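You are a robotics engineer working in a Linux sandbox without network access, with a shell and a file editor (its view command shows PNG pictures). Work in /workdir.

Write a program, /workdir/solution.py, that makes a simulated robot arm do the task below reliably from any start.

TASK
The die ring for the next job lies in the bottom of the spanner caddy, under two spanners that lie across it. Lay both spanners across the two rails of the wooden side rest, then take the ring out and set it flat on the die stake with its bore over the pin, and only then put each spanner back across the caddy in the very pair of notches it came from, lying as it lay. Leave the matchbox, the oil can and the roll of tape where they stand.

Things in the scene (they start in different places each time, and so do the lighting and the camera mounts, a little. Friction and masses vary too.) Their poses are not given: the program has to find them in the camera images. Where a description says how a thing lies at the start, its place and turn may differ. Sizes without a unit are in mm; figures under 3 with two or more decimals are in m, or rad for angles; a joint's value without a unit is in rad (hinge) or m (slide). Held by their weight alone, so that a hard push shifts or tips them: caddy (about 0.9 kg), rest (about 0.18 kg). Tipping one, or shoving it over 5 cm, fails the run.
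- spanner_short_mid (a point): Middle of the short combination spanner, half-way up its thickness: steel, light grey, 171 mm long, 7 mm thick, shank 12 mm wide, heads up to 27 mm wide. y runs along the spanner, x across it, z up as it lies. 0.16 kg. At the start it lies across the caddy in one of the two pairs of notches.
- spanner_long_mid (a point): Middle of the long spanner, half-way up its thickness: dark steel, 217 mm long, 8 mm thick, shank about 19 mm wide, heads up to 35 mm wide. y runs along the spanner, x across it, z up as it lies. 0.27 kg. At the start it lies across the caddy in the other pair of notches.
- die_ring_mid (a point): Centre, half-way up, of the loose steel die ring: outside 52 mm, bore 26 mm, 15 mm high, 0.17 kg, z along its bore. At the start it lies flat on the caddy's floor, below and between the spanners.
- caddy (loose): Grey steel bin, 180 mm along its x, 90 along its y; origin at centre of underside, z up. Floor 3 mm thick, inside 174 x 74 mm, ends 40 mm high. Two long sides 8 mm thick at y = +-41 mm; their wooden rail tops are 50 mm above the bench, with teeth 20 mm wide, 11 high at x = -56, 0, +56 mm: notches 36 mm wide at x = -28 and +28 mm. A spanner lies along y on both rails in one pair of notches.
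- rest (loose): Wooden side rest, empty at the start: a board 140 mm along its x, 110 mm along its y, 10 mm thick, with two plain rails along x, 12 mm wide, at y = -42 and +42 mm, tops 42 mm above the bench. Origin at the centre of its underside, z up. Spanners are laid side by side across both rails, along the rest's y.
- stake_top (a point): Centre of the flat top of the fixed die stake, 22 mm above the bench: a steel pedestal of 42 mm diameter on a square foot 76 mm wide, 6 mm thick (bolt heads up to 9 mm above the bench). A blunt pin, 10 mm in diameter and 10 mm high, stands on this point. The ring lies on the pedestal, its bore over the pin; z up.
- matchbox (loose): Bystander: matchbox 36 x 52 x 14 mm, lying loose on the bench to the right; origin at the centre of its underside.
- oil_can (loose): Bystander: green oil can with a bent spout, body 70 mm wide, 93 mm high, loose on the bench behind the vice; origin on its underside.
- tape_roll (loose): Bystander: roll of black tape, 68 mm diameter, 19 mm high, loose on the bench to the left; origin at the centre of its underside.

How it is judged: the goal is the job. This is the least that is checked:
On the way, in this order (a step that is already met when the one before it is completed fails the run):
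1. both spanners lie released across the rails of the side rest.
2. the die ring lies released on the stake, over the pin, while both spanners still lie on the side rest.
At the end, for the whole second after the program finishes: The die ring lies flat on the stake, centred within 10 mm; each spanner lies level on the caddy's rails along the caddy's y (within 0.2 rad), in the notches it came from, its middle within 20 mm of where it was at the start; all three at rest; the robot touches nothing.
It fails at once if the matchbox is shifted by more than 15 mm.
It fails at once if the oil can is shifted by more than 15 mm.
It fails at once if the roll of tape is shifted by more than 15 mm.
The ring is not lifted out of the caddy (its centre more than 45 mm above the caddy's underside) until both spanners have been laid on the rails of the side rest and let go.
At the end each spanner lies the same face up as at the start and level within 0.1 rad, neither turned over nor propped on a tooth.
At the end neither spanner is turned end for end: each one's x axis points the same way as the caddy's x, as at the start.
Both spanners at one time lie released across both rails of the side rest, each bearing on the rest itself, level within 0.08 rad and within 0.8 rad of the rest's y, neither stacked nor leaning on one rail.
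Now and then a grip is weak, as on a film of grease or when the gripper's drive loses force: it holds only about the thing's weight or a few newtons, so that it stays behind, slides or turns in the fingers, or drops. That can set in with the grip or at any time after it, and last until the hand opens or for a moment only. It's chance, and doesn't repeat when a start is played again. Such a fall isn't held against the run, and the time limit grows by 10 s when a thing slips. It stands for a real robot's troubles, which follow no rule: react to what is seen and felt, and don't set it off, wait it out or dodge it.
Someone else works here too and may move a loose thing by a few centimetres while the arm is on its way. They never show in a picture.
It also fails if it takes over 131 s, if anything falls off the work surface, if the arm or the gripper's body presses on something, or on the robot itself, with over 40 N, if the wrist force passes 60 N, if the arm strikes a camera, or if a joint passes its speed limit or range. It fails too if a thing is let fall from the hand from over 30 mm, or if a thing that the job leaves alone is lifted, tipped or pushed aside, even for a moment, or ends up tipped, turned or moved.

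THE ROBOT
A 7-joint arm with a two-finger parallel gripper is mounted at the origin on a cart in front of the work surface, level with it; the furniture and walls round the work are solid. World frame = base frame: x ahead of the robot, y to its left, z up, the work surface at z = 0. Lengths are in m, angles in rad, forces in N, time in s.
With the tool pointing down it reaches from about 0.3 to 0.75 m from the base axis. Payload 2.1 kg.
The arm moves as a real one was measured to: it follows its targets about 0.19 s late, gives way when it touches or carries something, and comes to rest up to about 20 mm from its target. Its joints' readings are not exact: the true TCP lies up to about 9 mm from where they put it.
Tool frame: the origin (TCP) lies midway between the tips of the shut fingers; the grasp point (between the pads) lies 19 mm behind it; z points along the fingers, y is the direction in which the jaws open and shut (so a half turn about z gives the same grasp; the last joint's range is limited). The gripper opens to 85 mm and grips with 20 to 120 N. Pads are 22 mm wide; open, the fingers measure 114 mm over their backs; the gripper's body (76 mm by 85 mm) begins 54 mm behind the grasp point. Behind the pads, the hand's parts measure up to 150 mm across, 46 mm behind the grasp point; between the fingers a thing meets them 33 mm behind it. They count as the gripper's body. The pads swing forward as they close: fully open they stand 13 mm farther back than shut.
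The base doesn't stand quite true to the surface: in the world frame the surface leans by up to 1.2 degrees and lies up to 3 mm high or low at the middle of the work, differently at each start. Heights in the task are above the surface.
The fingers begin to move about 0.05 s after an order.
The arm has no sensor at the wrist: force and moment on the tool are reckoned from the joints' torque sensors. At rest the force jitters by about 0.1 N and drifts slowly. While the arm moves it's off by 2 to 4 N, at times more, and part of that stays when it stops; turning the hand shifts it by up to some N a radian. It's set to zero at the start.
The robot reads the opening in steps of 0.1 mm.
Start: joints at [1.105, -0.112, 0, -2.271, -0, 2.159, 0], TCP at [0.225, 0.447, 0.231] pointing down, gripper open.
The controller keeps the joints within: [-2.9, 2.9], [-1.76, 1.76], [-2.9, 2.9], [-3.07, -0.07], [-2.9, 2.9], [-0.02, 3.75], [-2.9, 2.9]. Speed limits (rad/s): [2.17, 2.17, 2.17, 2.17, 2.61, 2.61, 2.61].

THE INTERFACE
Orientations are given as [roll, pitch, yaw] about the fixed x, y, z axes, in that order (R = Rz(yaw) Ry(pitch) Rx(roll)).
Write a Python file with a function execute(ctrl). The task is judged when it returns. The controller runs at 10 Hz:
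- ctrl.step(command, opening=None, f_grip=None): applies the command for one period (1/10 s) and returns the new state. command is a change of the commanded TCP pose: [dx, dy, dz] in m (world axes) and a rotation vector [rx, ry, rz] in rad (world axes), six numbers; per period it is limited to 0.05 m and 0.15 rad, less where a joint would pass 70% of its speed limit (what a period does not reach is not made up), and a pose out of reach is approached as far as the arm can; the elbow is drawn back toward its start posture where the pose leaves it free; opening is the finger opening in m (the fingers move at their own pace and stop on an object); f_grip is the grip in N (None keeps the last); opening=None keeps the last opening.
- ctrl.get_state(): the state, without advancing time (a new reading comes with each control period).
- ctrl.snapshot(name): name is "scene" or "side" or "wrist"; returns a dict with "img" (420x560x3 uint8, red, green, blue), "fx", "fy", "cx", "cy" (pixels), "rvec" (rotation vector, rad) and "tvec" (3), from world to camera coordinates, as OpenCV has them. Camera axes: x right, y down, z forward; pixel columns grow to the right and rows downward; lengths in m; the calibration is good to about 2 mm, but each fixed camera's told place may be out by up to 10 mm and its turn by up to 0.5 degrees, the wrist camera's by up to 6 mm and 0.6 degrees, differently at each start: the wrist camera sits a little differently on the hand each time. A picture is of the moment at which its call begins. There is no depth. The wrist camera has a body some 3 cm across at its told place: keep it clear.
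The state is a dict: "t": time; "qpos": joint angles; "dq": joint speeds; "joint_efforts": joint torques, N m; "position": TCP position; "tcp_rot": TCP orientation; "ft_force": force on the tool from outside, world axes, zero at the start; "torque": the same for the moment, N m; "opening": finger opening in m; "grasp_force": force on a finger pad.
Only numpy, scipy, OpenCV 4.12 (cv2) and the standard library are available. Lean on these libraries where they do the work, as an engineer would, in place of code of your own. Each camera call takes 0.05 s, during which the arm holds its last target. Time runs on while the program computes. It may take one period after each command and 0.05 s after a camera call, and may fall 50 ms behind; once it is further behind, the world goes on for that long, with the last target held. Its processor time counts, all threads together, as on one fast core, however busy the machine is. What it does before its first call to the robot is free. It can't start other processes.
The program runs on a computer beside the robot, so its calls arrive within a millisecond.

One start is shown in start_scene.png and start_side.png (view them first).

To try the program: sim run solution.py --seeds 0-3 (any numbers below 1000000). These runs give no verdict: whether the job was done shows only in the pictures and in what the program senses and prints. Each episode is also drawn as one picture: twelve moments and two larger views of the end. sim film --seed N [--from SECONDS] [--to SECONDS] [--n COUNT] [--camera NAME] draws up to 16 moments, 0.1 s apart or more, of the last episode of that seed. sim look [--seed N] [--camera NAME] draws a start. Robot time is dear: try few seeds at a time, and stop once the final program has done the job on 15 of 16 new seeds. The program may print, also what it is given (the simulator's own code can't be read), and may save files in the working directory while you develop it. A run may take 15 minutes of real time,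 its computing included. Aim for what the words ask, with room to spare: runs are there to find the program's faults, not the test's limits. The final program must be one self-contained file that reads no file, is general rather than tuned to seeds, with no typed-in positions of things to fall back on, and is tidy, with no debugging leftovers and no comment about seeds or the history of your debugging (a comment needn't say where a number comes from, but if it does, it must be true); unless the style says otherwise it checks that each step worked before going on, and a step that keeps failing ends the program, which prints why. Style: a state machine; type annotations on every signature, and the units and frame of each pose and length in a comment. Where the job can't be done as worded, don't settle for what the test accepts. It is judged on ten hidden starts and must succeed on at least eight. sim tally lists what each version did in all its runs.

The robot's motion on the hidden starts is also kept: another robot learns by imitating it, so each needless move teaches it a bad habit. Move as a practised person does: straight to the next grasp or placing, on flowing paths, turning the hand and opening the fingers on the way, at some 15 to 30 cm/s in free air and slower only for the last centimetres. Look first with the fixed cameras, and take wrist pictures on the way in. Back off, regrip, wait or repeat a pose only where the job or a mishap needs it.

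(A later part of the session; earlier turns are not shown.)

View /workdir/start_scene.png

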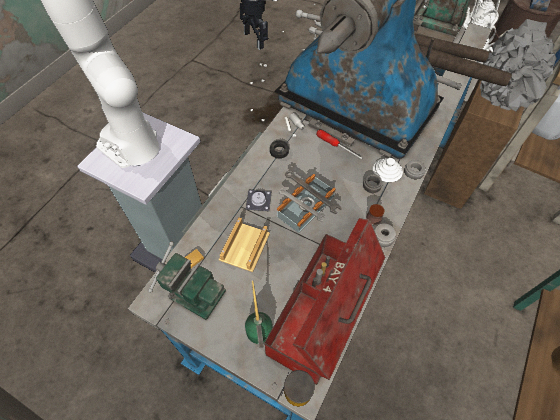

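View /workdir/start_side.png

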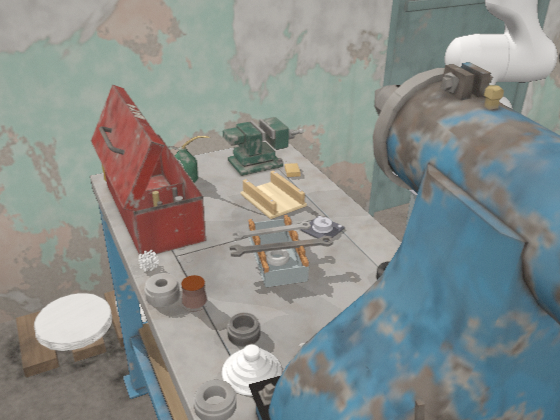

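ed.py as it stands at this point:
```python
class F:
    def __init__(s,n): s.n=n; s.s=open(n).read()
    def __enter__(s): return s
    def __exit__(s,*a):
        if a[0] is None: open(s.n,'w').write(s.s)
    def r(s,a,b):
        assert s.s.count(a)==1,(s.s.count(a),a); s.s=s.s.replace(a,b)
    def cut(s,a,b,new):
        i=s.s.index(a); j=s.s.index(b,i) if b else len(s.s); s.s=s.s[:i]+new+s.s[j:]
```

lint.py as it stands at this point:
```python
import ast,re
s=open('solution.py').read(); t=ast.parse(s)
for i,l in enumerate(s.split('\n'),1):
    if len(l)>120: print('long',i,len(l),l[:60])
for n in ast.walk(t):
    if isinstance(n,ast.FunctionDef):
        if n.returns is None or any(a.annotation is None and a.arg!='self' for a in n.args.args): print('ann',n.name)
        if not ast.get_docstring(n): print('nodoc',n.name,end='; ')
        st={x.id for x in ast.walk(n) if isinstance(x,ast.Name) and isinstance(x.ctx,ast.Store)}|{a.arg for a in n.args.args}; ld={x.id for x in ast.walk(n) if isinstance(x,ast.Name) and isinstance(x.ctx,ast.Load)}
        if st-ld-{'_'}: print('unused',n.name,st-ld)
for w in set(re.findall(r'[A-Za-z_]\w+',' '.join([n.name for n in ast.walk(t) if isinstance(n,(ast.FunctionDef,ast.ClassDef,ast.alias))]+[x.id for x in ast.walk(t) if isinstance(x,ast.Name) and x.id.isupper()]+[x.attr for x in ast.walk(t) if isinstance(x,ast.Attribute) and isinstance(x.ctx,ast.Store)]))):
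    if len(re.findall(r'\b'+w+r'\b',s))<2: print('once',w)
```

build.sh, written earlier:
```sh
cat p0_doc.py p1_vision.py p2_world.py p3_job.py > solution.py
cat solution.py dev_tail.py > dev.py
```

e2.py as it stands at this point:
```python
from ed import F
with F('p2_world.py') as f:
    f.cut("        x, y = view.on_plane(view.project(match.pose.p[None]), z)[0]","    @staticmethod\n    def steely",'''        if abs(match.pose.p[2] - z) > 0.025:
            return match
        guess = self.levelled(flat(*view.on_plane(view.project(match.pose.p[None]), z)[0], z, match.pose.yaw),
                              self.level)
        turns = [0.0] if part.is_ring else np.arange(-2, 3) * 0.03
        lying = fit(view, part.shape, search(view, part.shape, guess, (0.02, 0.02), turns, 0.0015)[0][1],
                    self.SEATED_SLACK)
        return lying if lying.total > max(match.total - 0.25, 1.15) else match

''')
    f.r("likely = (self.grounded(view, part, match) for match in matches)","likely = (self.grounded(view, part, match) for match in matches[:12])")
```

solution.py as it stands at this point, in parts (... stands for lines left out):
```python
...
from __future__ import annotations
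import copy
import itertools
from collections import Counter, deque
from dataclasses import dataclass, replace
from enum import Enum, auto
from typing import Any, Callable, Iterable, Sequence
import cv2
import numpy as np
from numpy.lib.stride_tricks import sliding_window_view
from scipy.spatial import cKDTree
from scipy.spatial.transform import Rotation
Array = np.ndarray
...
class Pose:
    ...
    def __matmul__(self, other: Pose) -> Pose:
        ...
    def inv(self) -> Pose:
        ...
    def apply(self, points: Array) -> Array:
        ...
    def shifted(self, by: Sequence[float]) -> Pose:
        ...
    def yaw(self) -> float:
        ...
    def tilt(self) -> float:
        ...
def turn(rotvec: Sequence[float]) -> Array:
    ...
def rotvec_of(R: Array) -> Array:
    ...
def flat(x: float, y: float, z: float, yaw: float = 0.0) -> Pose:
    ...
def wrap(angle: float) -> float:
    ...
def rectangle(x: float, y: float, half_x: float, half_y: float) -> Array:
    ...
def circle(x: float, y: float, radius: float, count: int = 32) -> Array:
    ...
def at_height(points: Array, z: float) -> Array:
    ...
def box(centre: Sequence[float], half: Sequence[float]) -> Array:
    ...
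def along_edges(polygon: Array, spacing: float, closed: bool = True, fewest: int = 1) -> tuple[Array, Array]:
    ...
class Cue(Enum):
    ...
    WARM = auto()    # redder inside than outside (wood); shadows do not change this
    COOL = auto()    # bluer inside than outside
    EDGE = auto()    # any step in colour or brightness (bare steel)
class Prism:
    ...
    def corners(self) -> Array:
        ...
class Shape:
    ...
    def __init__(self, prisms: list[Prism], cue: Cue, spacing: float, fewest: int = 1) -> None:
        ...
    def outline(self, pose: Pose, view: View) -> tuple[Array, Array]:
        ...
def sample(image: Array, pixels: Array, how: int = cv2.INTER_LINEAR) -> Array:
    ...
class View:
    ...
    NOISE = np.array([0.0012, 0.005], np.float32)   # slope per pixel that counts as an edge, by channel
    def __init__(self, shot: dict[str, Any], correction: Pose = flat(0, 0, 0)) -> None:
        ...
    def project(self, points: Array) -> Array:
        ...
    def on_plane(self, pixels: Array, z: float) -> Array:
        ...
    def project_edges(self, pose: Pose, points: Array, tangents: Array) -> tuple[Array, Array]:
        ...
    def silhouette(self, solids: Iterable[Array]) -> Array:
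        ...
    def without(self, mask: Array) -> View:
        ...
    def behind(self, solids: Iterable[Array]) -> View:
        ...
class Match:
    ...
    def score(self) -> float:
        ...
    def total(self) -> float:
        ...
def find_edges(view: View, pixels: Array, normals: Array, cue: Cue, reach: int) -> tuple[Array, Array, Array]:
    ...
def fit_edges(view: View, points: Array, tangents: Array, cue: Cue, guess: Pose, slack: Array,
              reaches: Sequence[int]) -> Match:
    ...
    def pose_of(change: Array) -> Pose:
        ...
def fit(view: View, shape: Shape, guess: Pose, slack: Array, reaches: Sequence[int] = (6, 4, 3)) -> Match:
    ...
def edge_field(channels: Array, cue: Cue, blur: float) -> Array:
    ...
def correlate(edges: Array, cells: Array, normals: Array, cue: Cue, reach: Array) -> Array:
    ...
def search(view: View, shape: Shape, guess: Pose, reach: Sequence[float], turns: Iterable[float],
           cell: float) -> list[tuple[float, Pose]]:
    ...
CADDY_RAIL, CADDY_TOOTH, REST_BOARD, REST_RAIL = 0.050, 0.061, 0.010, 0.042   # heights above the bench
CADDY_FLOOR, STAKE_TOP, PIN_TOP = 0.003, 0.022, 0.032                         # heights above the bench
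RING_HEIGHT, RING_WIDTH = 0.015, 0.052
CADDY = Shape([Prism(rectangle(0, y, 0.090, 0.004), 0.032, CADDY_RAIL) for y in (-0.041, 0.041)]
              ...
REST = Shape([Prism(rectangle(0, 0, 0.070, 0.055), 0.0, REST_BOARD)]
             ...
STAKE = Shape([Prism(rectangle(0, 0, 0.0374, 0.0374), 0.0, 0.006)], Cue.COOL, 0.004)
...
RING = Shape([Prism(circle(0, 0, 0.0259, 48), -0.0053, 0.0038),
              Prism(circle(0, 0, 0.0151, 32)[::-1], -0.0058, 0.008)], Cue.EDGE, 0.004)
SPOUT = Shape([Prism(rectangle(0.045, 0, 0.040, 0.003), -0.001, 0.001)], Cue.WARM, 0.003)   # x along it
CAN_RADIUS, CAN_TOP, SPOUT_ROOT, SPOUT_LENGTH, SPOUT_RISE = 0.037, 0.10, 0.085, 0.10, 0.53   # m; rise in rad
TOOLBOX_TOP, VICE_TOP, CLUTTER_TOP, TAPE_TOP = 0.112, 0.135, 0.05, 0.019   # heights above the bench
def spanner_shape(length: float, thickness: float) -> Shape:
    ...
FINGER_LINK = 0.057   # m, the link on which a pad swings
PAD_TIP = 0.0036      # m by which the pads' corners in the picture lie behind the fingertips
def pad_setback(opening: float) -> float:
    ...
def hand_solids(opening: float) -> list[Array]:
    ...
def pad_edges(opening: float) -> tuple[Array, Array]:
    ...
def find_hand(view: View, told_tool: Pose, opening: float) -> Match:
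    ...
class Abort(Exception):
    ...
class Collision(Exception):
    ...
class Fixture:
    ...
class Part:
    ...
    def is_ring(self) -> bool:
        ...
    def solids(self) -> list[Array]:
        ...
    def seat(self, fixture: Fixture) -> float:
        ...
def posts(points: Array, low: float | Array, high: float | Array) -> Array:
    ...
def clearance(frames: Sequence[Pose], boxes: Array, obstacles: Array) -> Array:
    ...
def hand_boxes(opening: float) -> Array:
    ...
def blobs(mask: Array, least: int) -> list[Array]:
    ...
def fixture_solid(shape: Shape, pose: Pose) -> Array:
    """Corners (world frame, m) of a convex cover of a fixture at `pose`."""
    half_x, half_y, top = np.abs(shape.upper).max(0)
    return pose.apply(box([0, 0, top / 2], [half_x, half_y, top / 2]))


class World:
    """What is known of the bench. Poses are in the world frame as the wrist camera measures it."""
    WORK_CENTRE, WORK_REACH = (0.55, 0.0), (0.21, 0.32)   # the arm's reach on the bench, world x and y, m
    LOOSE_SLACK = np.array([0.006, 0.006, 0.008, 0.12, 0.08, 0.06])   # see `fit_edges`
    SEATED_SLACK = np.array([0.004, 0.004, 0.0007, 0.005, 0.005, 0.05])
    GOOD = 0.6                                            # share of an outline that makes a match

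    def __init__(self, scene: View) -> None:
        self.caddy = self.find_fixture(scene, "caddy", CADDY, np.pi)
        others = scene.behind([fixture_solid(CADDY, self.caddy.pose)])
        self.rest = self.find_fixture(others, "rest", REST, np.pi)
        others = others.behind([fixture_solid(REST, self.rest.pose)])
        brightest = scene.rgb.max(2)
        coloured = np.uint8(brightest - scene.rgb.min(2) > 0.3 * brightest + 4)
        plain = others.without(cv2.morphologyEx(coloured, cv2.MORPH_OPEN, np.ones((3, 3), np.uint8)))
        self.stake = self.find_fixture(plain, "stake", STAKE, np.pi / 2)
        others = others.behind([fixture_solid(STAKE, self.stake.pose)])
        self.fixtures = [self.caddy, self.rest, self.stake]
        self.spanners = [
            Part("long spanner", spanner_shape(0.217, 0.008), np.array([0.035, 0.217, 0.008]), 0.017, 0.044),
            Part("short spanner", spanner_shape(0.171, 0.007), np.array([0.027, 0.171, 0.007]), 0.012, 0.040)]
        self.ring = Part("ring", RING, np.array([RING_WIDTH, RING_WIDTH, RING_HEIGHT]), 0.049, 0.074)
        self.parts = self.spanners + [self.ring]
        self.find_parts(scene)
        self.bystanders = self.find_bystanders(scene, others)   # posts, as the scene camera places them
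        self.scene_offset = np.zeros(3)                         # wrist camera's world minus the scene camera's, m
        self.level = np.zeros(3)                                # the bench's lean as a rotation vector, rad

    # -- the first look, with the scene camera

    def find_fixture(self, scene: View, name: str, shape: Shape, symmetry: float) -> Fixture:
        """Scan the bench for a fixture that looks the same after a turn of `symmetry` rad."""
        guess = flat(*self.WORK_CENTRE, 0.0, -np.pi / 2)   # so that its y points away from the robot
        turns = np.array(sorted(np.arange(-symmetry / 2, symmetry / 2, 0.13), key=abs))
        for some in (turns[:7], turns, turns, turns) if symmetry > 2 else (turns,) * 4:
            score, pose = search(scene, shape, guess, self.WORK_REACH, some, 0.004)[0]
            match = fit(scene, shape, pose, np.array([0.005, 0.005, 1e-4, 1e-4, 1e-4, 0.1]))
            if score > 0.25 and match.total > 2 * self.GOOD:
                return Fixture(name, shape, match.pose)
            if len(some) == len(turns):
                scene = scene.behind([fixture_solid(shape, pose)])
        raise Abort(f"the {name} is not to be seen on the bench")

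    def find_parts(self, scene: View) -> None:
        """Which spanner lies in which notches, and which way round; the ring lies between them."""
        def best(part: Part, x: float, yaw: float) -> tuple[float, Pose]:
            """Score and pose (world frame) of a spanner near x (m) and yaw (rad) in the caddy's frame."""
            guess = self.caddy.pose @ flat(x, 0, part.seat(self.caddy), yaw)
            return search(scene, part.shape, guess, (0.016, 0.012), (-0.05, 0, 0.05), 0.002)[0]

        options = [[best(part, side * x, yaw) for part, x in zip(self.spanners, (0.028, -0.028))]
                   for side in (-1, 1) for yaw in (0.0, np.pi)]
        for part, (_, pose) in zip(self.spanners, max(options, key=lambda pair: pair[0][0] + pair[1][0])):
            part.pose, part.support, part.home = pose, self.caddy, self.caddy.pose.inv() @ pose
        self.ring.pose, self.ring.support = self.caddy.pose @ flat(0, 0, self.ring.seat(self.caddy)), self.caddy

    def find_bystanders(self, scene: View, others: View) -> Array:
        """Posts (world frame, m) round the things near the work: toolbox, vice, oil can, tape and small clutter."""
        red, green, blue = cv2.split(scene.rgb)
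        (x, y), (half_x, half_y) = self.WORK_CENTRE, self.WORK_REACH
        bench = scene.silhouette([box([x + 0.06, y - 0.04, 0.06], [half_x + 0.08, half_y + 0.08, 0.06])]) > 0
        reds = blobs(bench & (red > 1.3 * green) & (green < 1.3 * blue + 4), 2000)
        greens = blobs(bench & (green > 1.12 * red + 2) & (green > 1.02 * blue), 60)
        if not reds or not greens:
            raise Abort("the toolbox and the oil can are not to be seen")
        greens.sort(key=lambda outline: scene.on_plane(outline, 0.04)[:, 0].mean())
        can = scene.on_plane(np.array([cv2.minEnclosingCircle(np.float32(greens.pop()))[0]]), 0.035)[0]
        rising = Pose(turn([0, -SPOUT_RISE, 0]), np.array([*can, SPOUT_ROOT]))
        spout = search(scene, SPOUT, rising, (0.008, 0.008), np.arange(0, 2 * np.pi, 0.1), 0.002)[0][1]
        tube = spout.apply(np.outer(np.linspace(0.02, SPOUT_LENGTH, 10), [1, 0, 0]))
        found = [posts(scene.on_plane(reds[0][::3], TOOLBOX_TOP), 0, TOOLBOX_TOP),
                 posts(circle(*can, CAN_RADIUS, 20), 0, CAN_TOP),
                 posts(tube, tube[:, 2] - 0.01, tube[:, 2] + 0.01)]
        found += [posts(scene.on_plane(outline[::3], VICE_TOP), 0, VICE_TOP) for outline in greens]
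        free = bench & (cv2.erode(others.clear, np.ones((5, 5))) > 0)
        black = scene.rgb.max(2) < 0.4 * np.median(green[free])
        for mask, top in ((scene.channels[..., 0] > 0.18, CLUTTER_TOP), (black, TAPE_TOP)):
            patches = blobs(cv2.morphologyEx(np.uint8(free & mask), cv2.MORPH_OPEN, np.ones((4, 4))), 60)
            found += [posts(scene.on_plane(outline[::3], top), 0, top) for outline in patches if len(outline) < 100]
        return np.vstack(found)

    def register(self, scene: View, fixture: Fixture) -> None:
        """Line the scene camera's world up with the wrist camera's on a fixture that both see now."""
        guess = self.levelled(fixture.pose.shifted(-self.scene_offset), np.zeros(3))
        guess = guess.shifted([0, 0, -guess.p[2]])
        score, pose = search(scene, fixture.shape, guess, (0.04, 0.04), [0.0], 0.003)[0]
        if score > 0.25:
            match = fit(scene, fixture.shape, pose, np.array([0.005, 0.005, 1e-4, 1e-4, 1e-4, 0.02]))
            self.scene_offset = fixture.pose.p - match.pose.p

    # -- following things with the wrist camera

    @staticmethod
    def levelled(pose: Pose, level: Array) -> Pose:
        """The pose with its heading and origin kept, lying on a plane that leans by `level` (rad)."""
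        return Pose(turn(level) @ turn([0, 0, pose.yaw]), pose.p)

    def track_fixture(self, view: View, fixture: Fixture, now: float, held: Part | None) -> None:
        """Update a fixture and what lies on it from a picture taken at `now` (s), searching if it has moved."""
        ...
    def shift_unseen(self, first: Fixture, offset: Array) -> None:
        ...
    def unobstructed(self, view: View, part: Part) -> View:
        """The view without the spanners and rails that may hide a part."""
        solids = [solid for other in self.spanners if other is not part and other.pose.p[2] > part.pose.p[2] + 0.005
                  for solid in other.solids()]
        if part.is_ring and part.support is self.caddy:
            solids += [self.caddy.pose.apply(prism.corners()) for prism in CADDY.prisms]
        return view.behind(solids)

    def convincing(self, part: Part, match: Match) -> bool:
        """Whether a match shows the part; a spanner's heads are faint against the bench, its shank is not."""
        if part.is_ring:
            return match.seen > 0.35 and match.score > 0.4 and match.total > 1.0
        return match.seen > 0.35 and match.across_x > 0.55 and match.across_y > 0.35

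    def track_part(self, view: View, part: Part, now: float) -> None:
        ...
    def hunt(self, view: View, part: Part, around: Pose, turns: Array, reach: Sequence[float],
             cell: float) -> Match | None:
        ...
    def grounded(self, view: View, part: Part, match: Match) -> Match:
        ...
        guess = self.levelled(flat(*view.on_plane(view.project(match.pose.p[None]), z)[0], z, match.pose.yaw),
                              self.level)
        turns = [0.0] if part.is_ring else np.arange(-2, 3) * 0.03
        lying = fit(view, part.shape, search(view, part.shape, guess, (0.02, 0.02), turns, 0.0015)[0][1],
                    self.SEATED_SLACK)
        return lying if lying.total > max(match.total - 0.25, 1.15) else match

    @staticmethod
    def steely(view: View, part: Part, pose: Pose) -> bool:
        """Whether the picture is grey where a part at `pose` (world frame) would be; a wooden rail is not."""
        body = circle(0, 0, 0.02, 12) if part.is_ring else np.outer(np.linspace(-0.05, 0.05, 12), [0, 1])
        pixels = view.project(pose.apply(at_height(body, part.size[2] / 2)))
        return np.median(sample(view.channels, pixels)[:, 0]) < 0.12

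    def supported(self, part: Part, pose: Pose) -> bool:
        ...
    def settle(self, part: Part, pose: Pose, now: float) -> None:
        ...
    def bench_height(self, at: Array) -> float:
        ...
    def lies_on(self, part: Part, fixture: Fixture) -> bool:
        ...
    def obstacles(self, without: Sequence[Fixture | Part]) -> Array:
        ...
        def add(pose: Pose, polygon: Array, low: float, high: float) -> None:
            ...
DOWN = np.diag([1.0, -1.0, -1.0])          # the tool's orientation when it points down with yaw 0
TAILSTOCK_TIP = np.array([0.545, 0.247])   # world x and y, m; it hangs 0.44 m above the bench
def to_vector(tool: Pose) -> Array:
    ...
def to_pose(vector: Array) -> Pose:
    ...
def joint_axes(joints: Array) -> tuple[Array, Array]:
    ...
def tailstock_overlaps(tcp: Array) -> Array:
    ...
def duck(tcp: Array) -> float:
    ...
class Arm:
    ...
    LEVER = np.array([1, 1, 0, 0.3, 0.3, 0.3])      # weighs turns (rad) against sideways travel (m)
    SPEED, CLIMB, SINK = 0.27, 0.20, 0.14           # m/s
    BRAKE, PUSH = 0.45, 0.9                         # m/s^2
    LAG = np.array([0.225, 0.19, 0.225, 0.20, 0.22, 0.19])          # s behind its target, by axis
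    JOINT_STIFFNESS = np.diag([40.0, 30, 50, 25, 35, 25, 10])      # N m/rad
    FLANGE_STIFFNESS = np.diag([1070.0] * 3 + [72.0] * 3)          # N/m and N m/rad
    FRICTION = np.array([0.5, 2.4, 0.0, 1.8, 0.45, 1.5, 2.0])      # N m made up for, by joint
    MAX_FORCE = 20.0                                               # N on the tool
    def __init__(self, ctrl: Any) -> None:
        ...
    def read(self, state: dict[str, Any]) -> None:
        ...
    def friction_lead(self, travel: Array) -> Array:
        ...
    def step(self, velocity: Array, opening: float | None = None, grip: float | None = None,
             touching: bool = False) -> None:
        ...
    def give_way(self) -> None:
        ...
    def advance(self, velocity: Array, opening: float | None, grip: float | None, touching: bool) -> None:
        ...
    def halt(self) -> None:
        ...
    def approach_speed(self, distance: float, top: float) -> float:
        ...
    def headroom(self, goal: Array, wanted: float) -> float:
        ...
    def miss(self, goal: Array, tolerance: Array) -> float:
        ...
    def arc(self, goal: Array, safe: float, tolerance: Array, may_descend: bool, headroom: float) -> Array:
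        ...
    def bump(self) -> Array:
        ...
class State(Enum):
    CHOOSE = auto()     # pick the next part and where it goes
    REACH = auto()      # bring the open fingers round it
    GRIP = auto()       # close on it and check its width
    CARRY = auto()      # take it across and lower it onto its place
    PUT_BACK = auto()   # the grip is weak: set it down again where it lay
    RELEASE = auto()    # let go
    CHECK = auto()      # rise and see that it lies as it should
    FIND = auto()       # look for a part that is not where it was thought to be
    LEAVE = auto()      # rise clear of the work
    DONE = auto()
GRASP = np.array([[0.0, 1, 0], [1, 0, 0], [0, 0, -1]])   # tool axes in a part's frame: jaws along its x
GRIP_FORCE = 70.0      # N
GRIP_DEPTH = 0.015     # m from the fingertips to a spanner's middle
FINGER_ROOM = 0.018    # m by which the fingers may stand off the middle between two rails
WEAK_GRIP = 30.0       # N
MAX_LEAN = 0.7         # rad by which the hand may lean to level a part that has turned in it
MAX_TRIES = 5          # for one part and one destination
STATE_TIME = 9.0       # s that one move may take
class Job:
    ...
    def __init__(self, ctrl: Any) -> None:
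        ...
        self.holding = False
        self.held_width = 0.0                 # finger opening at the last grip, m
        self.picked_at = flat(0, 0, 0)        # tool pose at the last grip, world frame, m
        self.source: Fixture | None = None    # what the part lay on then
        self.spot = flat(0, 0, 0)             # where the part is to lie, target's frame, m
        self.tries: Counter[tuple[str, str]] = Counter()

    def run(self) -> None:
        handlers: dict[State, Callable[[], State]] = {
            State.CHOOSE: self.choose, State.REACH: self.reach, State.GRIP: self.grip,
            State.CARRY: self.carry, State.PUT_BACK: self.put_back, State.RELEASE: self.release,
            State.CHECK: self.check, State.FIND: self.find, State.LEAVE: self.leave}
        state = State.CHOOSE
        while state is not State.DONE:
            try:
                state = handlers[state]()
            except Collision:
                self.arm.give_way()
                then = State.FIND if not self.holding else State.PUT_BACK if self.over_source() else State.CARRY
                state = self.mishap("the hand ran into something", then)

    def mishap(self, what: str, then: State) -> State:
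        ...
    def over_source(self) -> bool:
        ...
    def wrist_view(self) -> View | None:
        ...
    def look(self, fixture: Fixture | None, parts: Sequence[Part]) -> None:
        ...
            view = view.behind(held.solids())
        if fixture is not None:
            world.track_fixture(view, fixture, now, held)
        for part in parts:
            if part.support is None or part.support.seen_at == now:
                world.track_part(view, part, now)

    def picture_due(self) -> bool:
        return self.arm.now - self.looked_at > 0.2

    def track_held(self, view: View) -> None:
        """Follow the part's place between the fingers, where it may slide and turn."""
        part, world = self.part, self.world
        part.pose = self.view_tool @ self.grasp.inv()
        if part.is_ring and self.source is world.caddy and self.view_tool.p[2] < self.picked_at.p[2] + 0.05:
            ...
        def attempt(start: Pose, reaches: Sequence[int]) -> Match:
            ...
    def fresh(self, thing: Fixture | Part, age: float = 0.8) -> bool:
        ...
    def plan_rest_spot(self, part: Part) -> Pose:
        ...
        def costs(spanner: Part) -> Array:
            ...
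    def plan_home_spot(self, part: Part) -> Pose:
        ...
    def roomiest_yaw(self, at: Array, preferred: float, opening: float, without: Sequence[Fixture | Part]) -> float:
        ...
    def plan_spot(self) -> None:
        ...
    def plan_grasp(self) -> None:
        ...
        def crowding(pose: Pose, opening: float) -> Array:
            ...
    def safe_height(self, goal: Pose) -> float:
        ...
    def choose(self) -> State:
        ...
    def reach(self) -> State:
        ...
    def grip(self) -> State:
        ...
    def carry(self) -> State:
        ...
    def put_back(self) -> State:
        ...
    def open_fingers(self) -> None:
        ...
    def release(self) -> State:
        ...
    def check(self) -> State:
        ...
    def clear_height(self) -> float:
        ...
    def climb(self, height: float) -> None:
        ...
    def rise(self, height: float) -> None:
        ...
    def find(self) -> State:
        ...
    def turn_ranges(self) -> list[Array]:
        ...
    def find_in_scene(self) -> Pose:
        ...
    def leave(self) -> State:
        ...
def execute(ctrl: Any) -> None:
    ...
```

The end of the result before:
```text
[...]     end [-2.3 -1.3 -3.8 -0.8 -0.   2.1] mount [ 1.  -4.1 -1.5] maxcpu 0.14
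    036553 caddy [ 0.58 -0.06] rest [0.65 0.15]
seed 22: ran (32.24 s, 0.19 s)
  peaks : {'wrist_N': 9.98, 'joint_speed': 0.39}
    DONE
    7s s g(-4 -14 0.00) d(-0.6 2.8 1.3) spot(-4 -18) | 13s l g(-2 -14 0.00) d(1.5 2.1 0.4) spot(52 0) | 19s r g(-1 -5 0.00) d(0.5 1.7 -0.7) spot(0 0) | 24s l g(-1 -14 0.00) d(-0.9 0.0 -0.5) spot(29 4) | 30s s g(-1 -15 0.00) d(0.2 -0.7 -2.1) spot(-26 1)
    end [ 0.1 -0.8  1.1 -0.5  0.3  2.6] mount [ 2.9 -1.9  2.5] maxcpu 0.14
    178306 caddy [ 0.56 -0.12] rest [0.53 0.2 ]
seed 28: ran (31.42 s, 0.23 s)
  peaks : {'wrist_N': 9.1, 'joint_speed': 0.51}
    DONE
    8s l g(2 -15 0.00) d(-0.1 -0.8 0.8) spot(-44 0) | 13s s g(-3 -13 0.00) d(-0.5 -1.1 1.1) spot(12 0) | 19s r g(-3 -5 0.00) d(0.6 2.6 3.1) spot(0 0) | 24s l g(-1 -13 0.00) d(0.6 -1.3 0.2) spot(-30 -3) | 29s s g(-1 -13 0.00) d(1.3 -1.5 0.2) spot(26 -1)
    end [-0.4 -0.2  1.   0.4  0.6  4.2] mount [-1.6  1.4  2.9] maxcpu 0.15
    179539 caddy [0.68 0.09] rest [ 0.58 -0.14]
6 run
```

```bash
cd /workdir && cat > e5.py <<'E'
from ed import F
with F('p2_world.py') as f:
    f.r("    def convincing(self, part","    @staticmethod\n    def convincing(part")
with F('p3_job.py') as f:
    f.r("    def run(self) -> None:\n",'    def run(self) -> None:\n        """Step through the states; a collision in any of them leads to a retreat and a new try."""\n')
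    f.r("    def picture_due(self) -> bool:\n",'    def picture_due(self) -> bool:\n        """Whether the last wrist picture is over 0.2 s old."""\n')
E
python3 e5.py && sh build.sh && python3 lint.py; sed -n '/^class State/,$p' solution.py | sed -n '215,345p'; sim run solution.py --seeds 100-107 | sed 's/(forces smoothed.*limit)//'
```

```text
nodoc score; nodoc total; nodoc is_ring; nodoc __init__; nodoc __init__; nodoc __init__; once annotations
once execute
            yaw = self.roomiest_yaw(at, self.arm.tool.yaw, part.opening, [part, world.stake])
            in_hand = wrap(self.grasp.yaw)
            self.spot = flat(0, 0, part.seat(world.stake), yaw - in_hand - world.stake.pose.yaw)

    def plan_grasp(self) -> None:
        """Set the tool's pose in the part's frame, and the opening with which to go there."""
        world, part = self.world, self.part
        self.span = part.opening
        if part.is_ring:
            depth = RING_HEIGHT / 2 - 0.002 + pad_setback(part.neck)   # m from the TCP up to its middle
            if part.pose.tilt > 0.2:   # the jaws close along its level diameter
                yaw = np.arctan(part.pose.R[1, 2] / part.pose.R[0, 2])
            else:
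                across = world.caddy.pose.yaw + np.pi / 2 if part.support is world.caddy else 0.0
                yaw = self.roomiest_yaw(part.pose.p - [0, 0, depth], across, part.opening, [part])
            self.grasp = Pose(turn([0, 0, yaw - part.pose.yaw]) @ DOWN, np.array([0, 0, -depth]))
            return
        depth = np.clip(part.pose.p[2] - world.bench_height(part.pose.p) + 0.002, 0.004, GRIP_DEPTH)
        goal = self.target.pose @ self.spot
        facing = min((GRASP, turn([0, 0, np.pi]) @ GRASP),
                     key=lambda R: max(abs(Pose(pose.R @ R, pose.p).yaw) for pose in (part.pose, goal)))
        offsets = np.linspace(-0.052, 0.052, 27)
        grasps = [Pose(facing, np.array([0, offset, -depth])) for offset in offsets]
        obstacles = world.obstacles([part])

        def crowding(pose: Pose, opening: float) -> Array:
            """By how much (m) each grasp lacks room with the spanner at `pose` (world frame)."""
            hands = [flat(*hand.p, hand.yaw) for hand in (pose @ grasp for grasp in grasps)]
            return np.maximum(0.009 - clearance(hands, hand_boxes(opening), obstacles), 0)

        # Near the middle, but with the fingers clear of other things both here and where it is to lie.
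        if part.support is None and crowding(part.pose, self.span)[np.abs(offsets) < 0.02].min() > 0:
            self.span = part.neck + 0.012
        here = crowding(part.pose, self.span) * (3 if part.support is None else 1)
        self.grasp = grasps[np.argmin(0.1 * np.abs(offsets) + here + crowding(goal, part.opening))]

    def safe_height(self, goal: Pose) -> float:
        """TCP height (m) from which the hand, and what it holds, can go straight across to `goal`; world frame."""
        world, part, arm = self.world, self.part, self.arm
        boxes, hanging = hand_boxes(part.opening), 0.0
        if self.holding:
            corners = self.grasp.inv().apply(box([0, 0, 0], part.size / 2)) @ DOWN
            low, high = corners.min(0), corners.max(0)
            boxes = np.vstack([boxes, [*((low + high)[:2] / 2), *((high - low)[:2] / 2), low[2], high[2]]])
            hanging = max(0.0, -low[2])
        path = np.linspace(arm.reference, to_vector(goal), 16)
        obstacles = world.obstacles(world.fixtures + world.parts)
        bench = max(world.caddy.pose.p[2], world.rest.pose.p[2])
        for height in (CADDY_TOOTH + 0.012, TOOLBOX_TOP + 0.012):
            room = clearance([flat(x, y, bench + height + hanging, yaw) for x, y, _, _, _, yaw in path],
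                             boxes, obstacles)
            if room.min() > min(0.012, room[0] - 0.002, room[-1] - 0.002):
                return bench + height + hanging
        return bench + VICE_TOP + 0.015 + hanging

    # -- states

    def choose(self) -> State:
        """Spanners go to the rest until the ring lies on the stake, then home; a dropped or near one first."""
        world = self.world
        self.target = world.caddy if world.lies_on(world.ring, world.stake) else world.rest
        waiting = [part for part in world.spanners if not world.lies_on(part, self.target)]
        if waiting:
            self.part = min(waiting, key=lambda part: (part.support is not None,
                                                       np.linalg.norm(part.pose.p - self.arm.tool.p)))
        elif self.target is world.rest:
            self.part, self.target = world.ring, world.stake
        else:
            return State.LEAVE
        return State.REACH

    def reach(self) -> State:
        """Arch over to the part, looking on the way, and sink round it once it has been seen from close by."""
        world, part, arm = self.world, self.part, self.arm
        tolerance = np.array([0.003, 0.003] if part.is_ring else [0.005, 0.003])   # tool x and y, m
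        planned_for, started, waiting_since = None, arm.now, arm.now
        while arm.now - started < STATE_TIME:
            if planned_for is None or np.linalg.norm(part.pose.p - planned_for) > 0.008:
                planned_for = part.pose.p
                if not part.is_ring:
                    self.plan_spot()
                self.plan_grasp()
                safe = self.safe_height(part.pose @ self.grasp)
            goal = to_vector(part.pose @ self.grasp)           # world frame, m and rad
            low = arm.reference[2] < safe - 0.005
            near = np.linalg.norm(goal[:2] - arm.actual[:2])   # m still to go across
            located = part.seen_at > started and (low or self.fresh(part))
            opening = self.span if near < 0.03 or arm.actual[2] > safe - 0.02 else None
            arm.step(arm.arc(goal, safe, tolerance, located, arm.headroom(goal, 0.025)), opening)
            if low and near < 0.02 and arm.velocity[2] <= 0 and (arm.bump()[2] > 8.0 or arm.squeeze > 2.5):
                arm.halt()
                middle = arm.actual[2] + pad_setback(arm.opening) + part.size[2] / 2   # world z, m
                if abs(middle - part.pose.p[2]) < 0.006:
                    # The fingertips are on what it lies on: grip from just above that.
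                    depth = part.size[2] / 2 - 0.001 + pad_setback(part.neck)
                    part.pose = part.pose.shifted([0, 0, middle - part.pose.p[2]])
                    self.grasp = Pose(self.grasp.R, np.array([*self.grasp.p[:2], -depth]))
                    return State.GRIP
                return self.mishap("the fingers met something on the way down", State.FIND)
            if located and abs(arm.actual[2] - goal[2]) < 0.0025 and arm.miss(goal, tolerance) < 1.5:
                return State.GRIP
            if located or near > 0.03:
                waiting_since = arm.now
            elif arm.now - waiting_since > 1.2:
                return self.mishap("it is not where it was", State.FIND)
            settled = abs(arm.opening - self.span) < 0.001 or self.mount_errors
            if self.picture_due() and settled and arm.reference[2] > goal[2] + 0.012:
                unseen = [other for other in world.spanners if other.seen_at < 0 and other is not part]
                self.look(part.support, [part] + unseen)
        return self.mishap("the hand did not get to it", State.FIND)

    def grip(self) -> State:
        """Close the fingers; the part is in them if they stop at its width."""
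        part, arm = self.part, self.arm
        goal, before = to_vector(part.pose @ self.grasp), np.inf   # tool, world frame; last opening, m
        part.handled = True
        for _ in range(12):
            arm.step((goal - arm.reference) * 4.0, 0.0, GRIP_FORCE, touching=arm.squeeze > 1.0)
            if before - arm.opening < 0.0006 and (arm.squeeze > 0.3 * GRIP_FORCE or arm.opening < 0.002):
                break
            before = arm.opening
        if not -0.005 < arm.opening - part.neck < 0.003 - 0.002 * arm.squeeze / GRIP_FORCE:   # the pads give
            return self.mishap(f"the fingers closed to {arm.opening * 1000:.0f} mm", State.FIND)
        # The pads centre the part between them and square it up; along them it stays where it was.
        along, _, depth = arm.tool.inv().apply(part.pose.p)
        self.grasp = Pose(self.grasp.R.T, np.array([along, 0.0, depth])).inv()
        self.holding, self.held_width = True, arm.opening
        self.picked_at, self.source, part.support = arm.tool, part.support, None
        return State.CARRY

    def carry(self) -> State:
seed 100: ran (32.67 s, 0.12 s of it while the program computed)
  peaks : {'wrist_N': 8.3, 'joint_speed': 0.47}
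  printed:
    done: the ring is on the stake and both spanners are back in their notches
seed 101: ran (30.19 s, 0.34 s of it while the program computed)
  peaks : {'wrist_N': 11.26, 'joint_speed': 0.32}
  printed:
    done: the ring is on the stake and both spanners are back in their notches
seed 102: ran (30.79 s, 0.14 s of it while the program computed)
  peaks : {'wrist_N': 11.97, 'joint_speed': 0.37}; upsets: ['rest was moved 26 mm at 2.2 s']
  printed:
    done: the ring is on the stake and both spanners are back in their notches
seed 103: ran (30.68 s, 0.18 s of it while the program computed)
  peaks : {'wrist_N': 8.16, 'joint_speed': 0.4}; upsets: ['rest was moved 18 mm at 2.1 s']
  printed:
    done: the ring is on the stake and both spanners are back in their notches
seed 104: ran (29.42 s, 0.12 s of it while the program computed)
  peaks : {'wrist_N': 10.71, 'joint_speed': 0.39}
  printed:
    done: the ring is on the stake and both spanners are back in their notches
seed 105: ran (25.48 s, 0.23 s of it while the program computed)
  peaks : {'wrist_N': 25.01, 'joint_speed': 0.26}; upsets: ['rest was moved 29 mm at 5.5 s']
  printed:
    14.5 s: long spanner: the hand ran into something
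    17.6 s: long spanner: the hand ran into something
    19.8 s: long spanner: the hand ran into something
    22.2 s: long spanner: the hand ran into something
    24.2 s: long spanner: the hand ran into something
    stopped: the long spanner could not be laid on the rest: the hand ran into something
seed 106: ran (31.02 s, 0.12 s of it while the program computed)
  peaks : {'wrist_N': 10.35, 'joint_speed': 0.41}
  printed:
    done: the ring is on the stake and both spanners are back in their notches
seed 107: ran (29.54 s, 0.14 s of it while the program computed)
  peaks : {'wrist_N': 8.27, 'joint_speed': 0.43}
  printed:
    done: the ring is on the stake and both spanners are back in their notches
seed 100 drawn, picture: /workdir/pics/film_76_100.png
seed 101 drawn, picture: /workdir/pics/film_76_101.png
seed 102 drawn, picture: /workdir/pics/film_76_102.png
seed 103 drawn, picture: /workdir/pics/film_76_103.png
seed 104 drawn, picture: /workdir/pics/film_76_104.png
seed 105 drawn, picture: /workdir/pics/film_76_105.png
seed 106 drawn, picture: /workdir/pics/film_76_106.png
seed 107 drawn, picture: /workdir/pics/film_76_107.png
8 run
```

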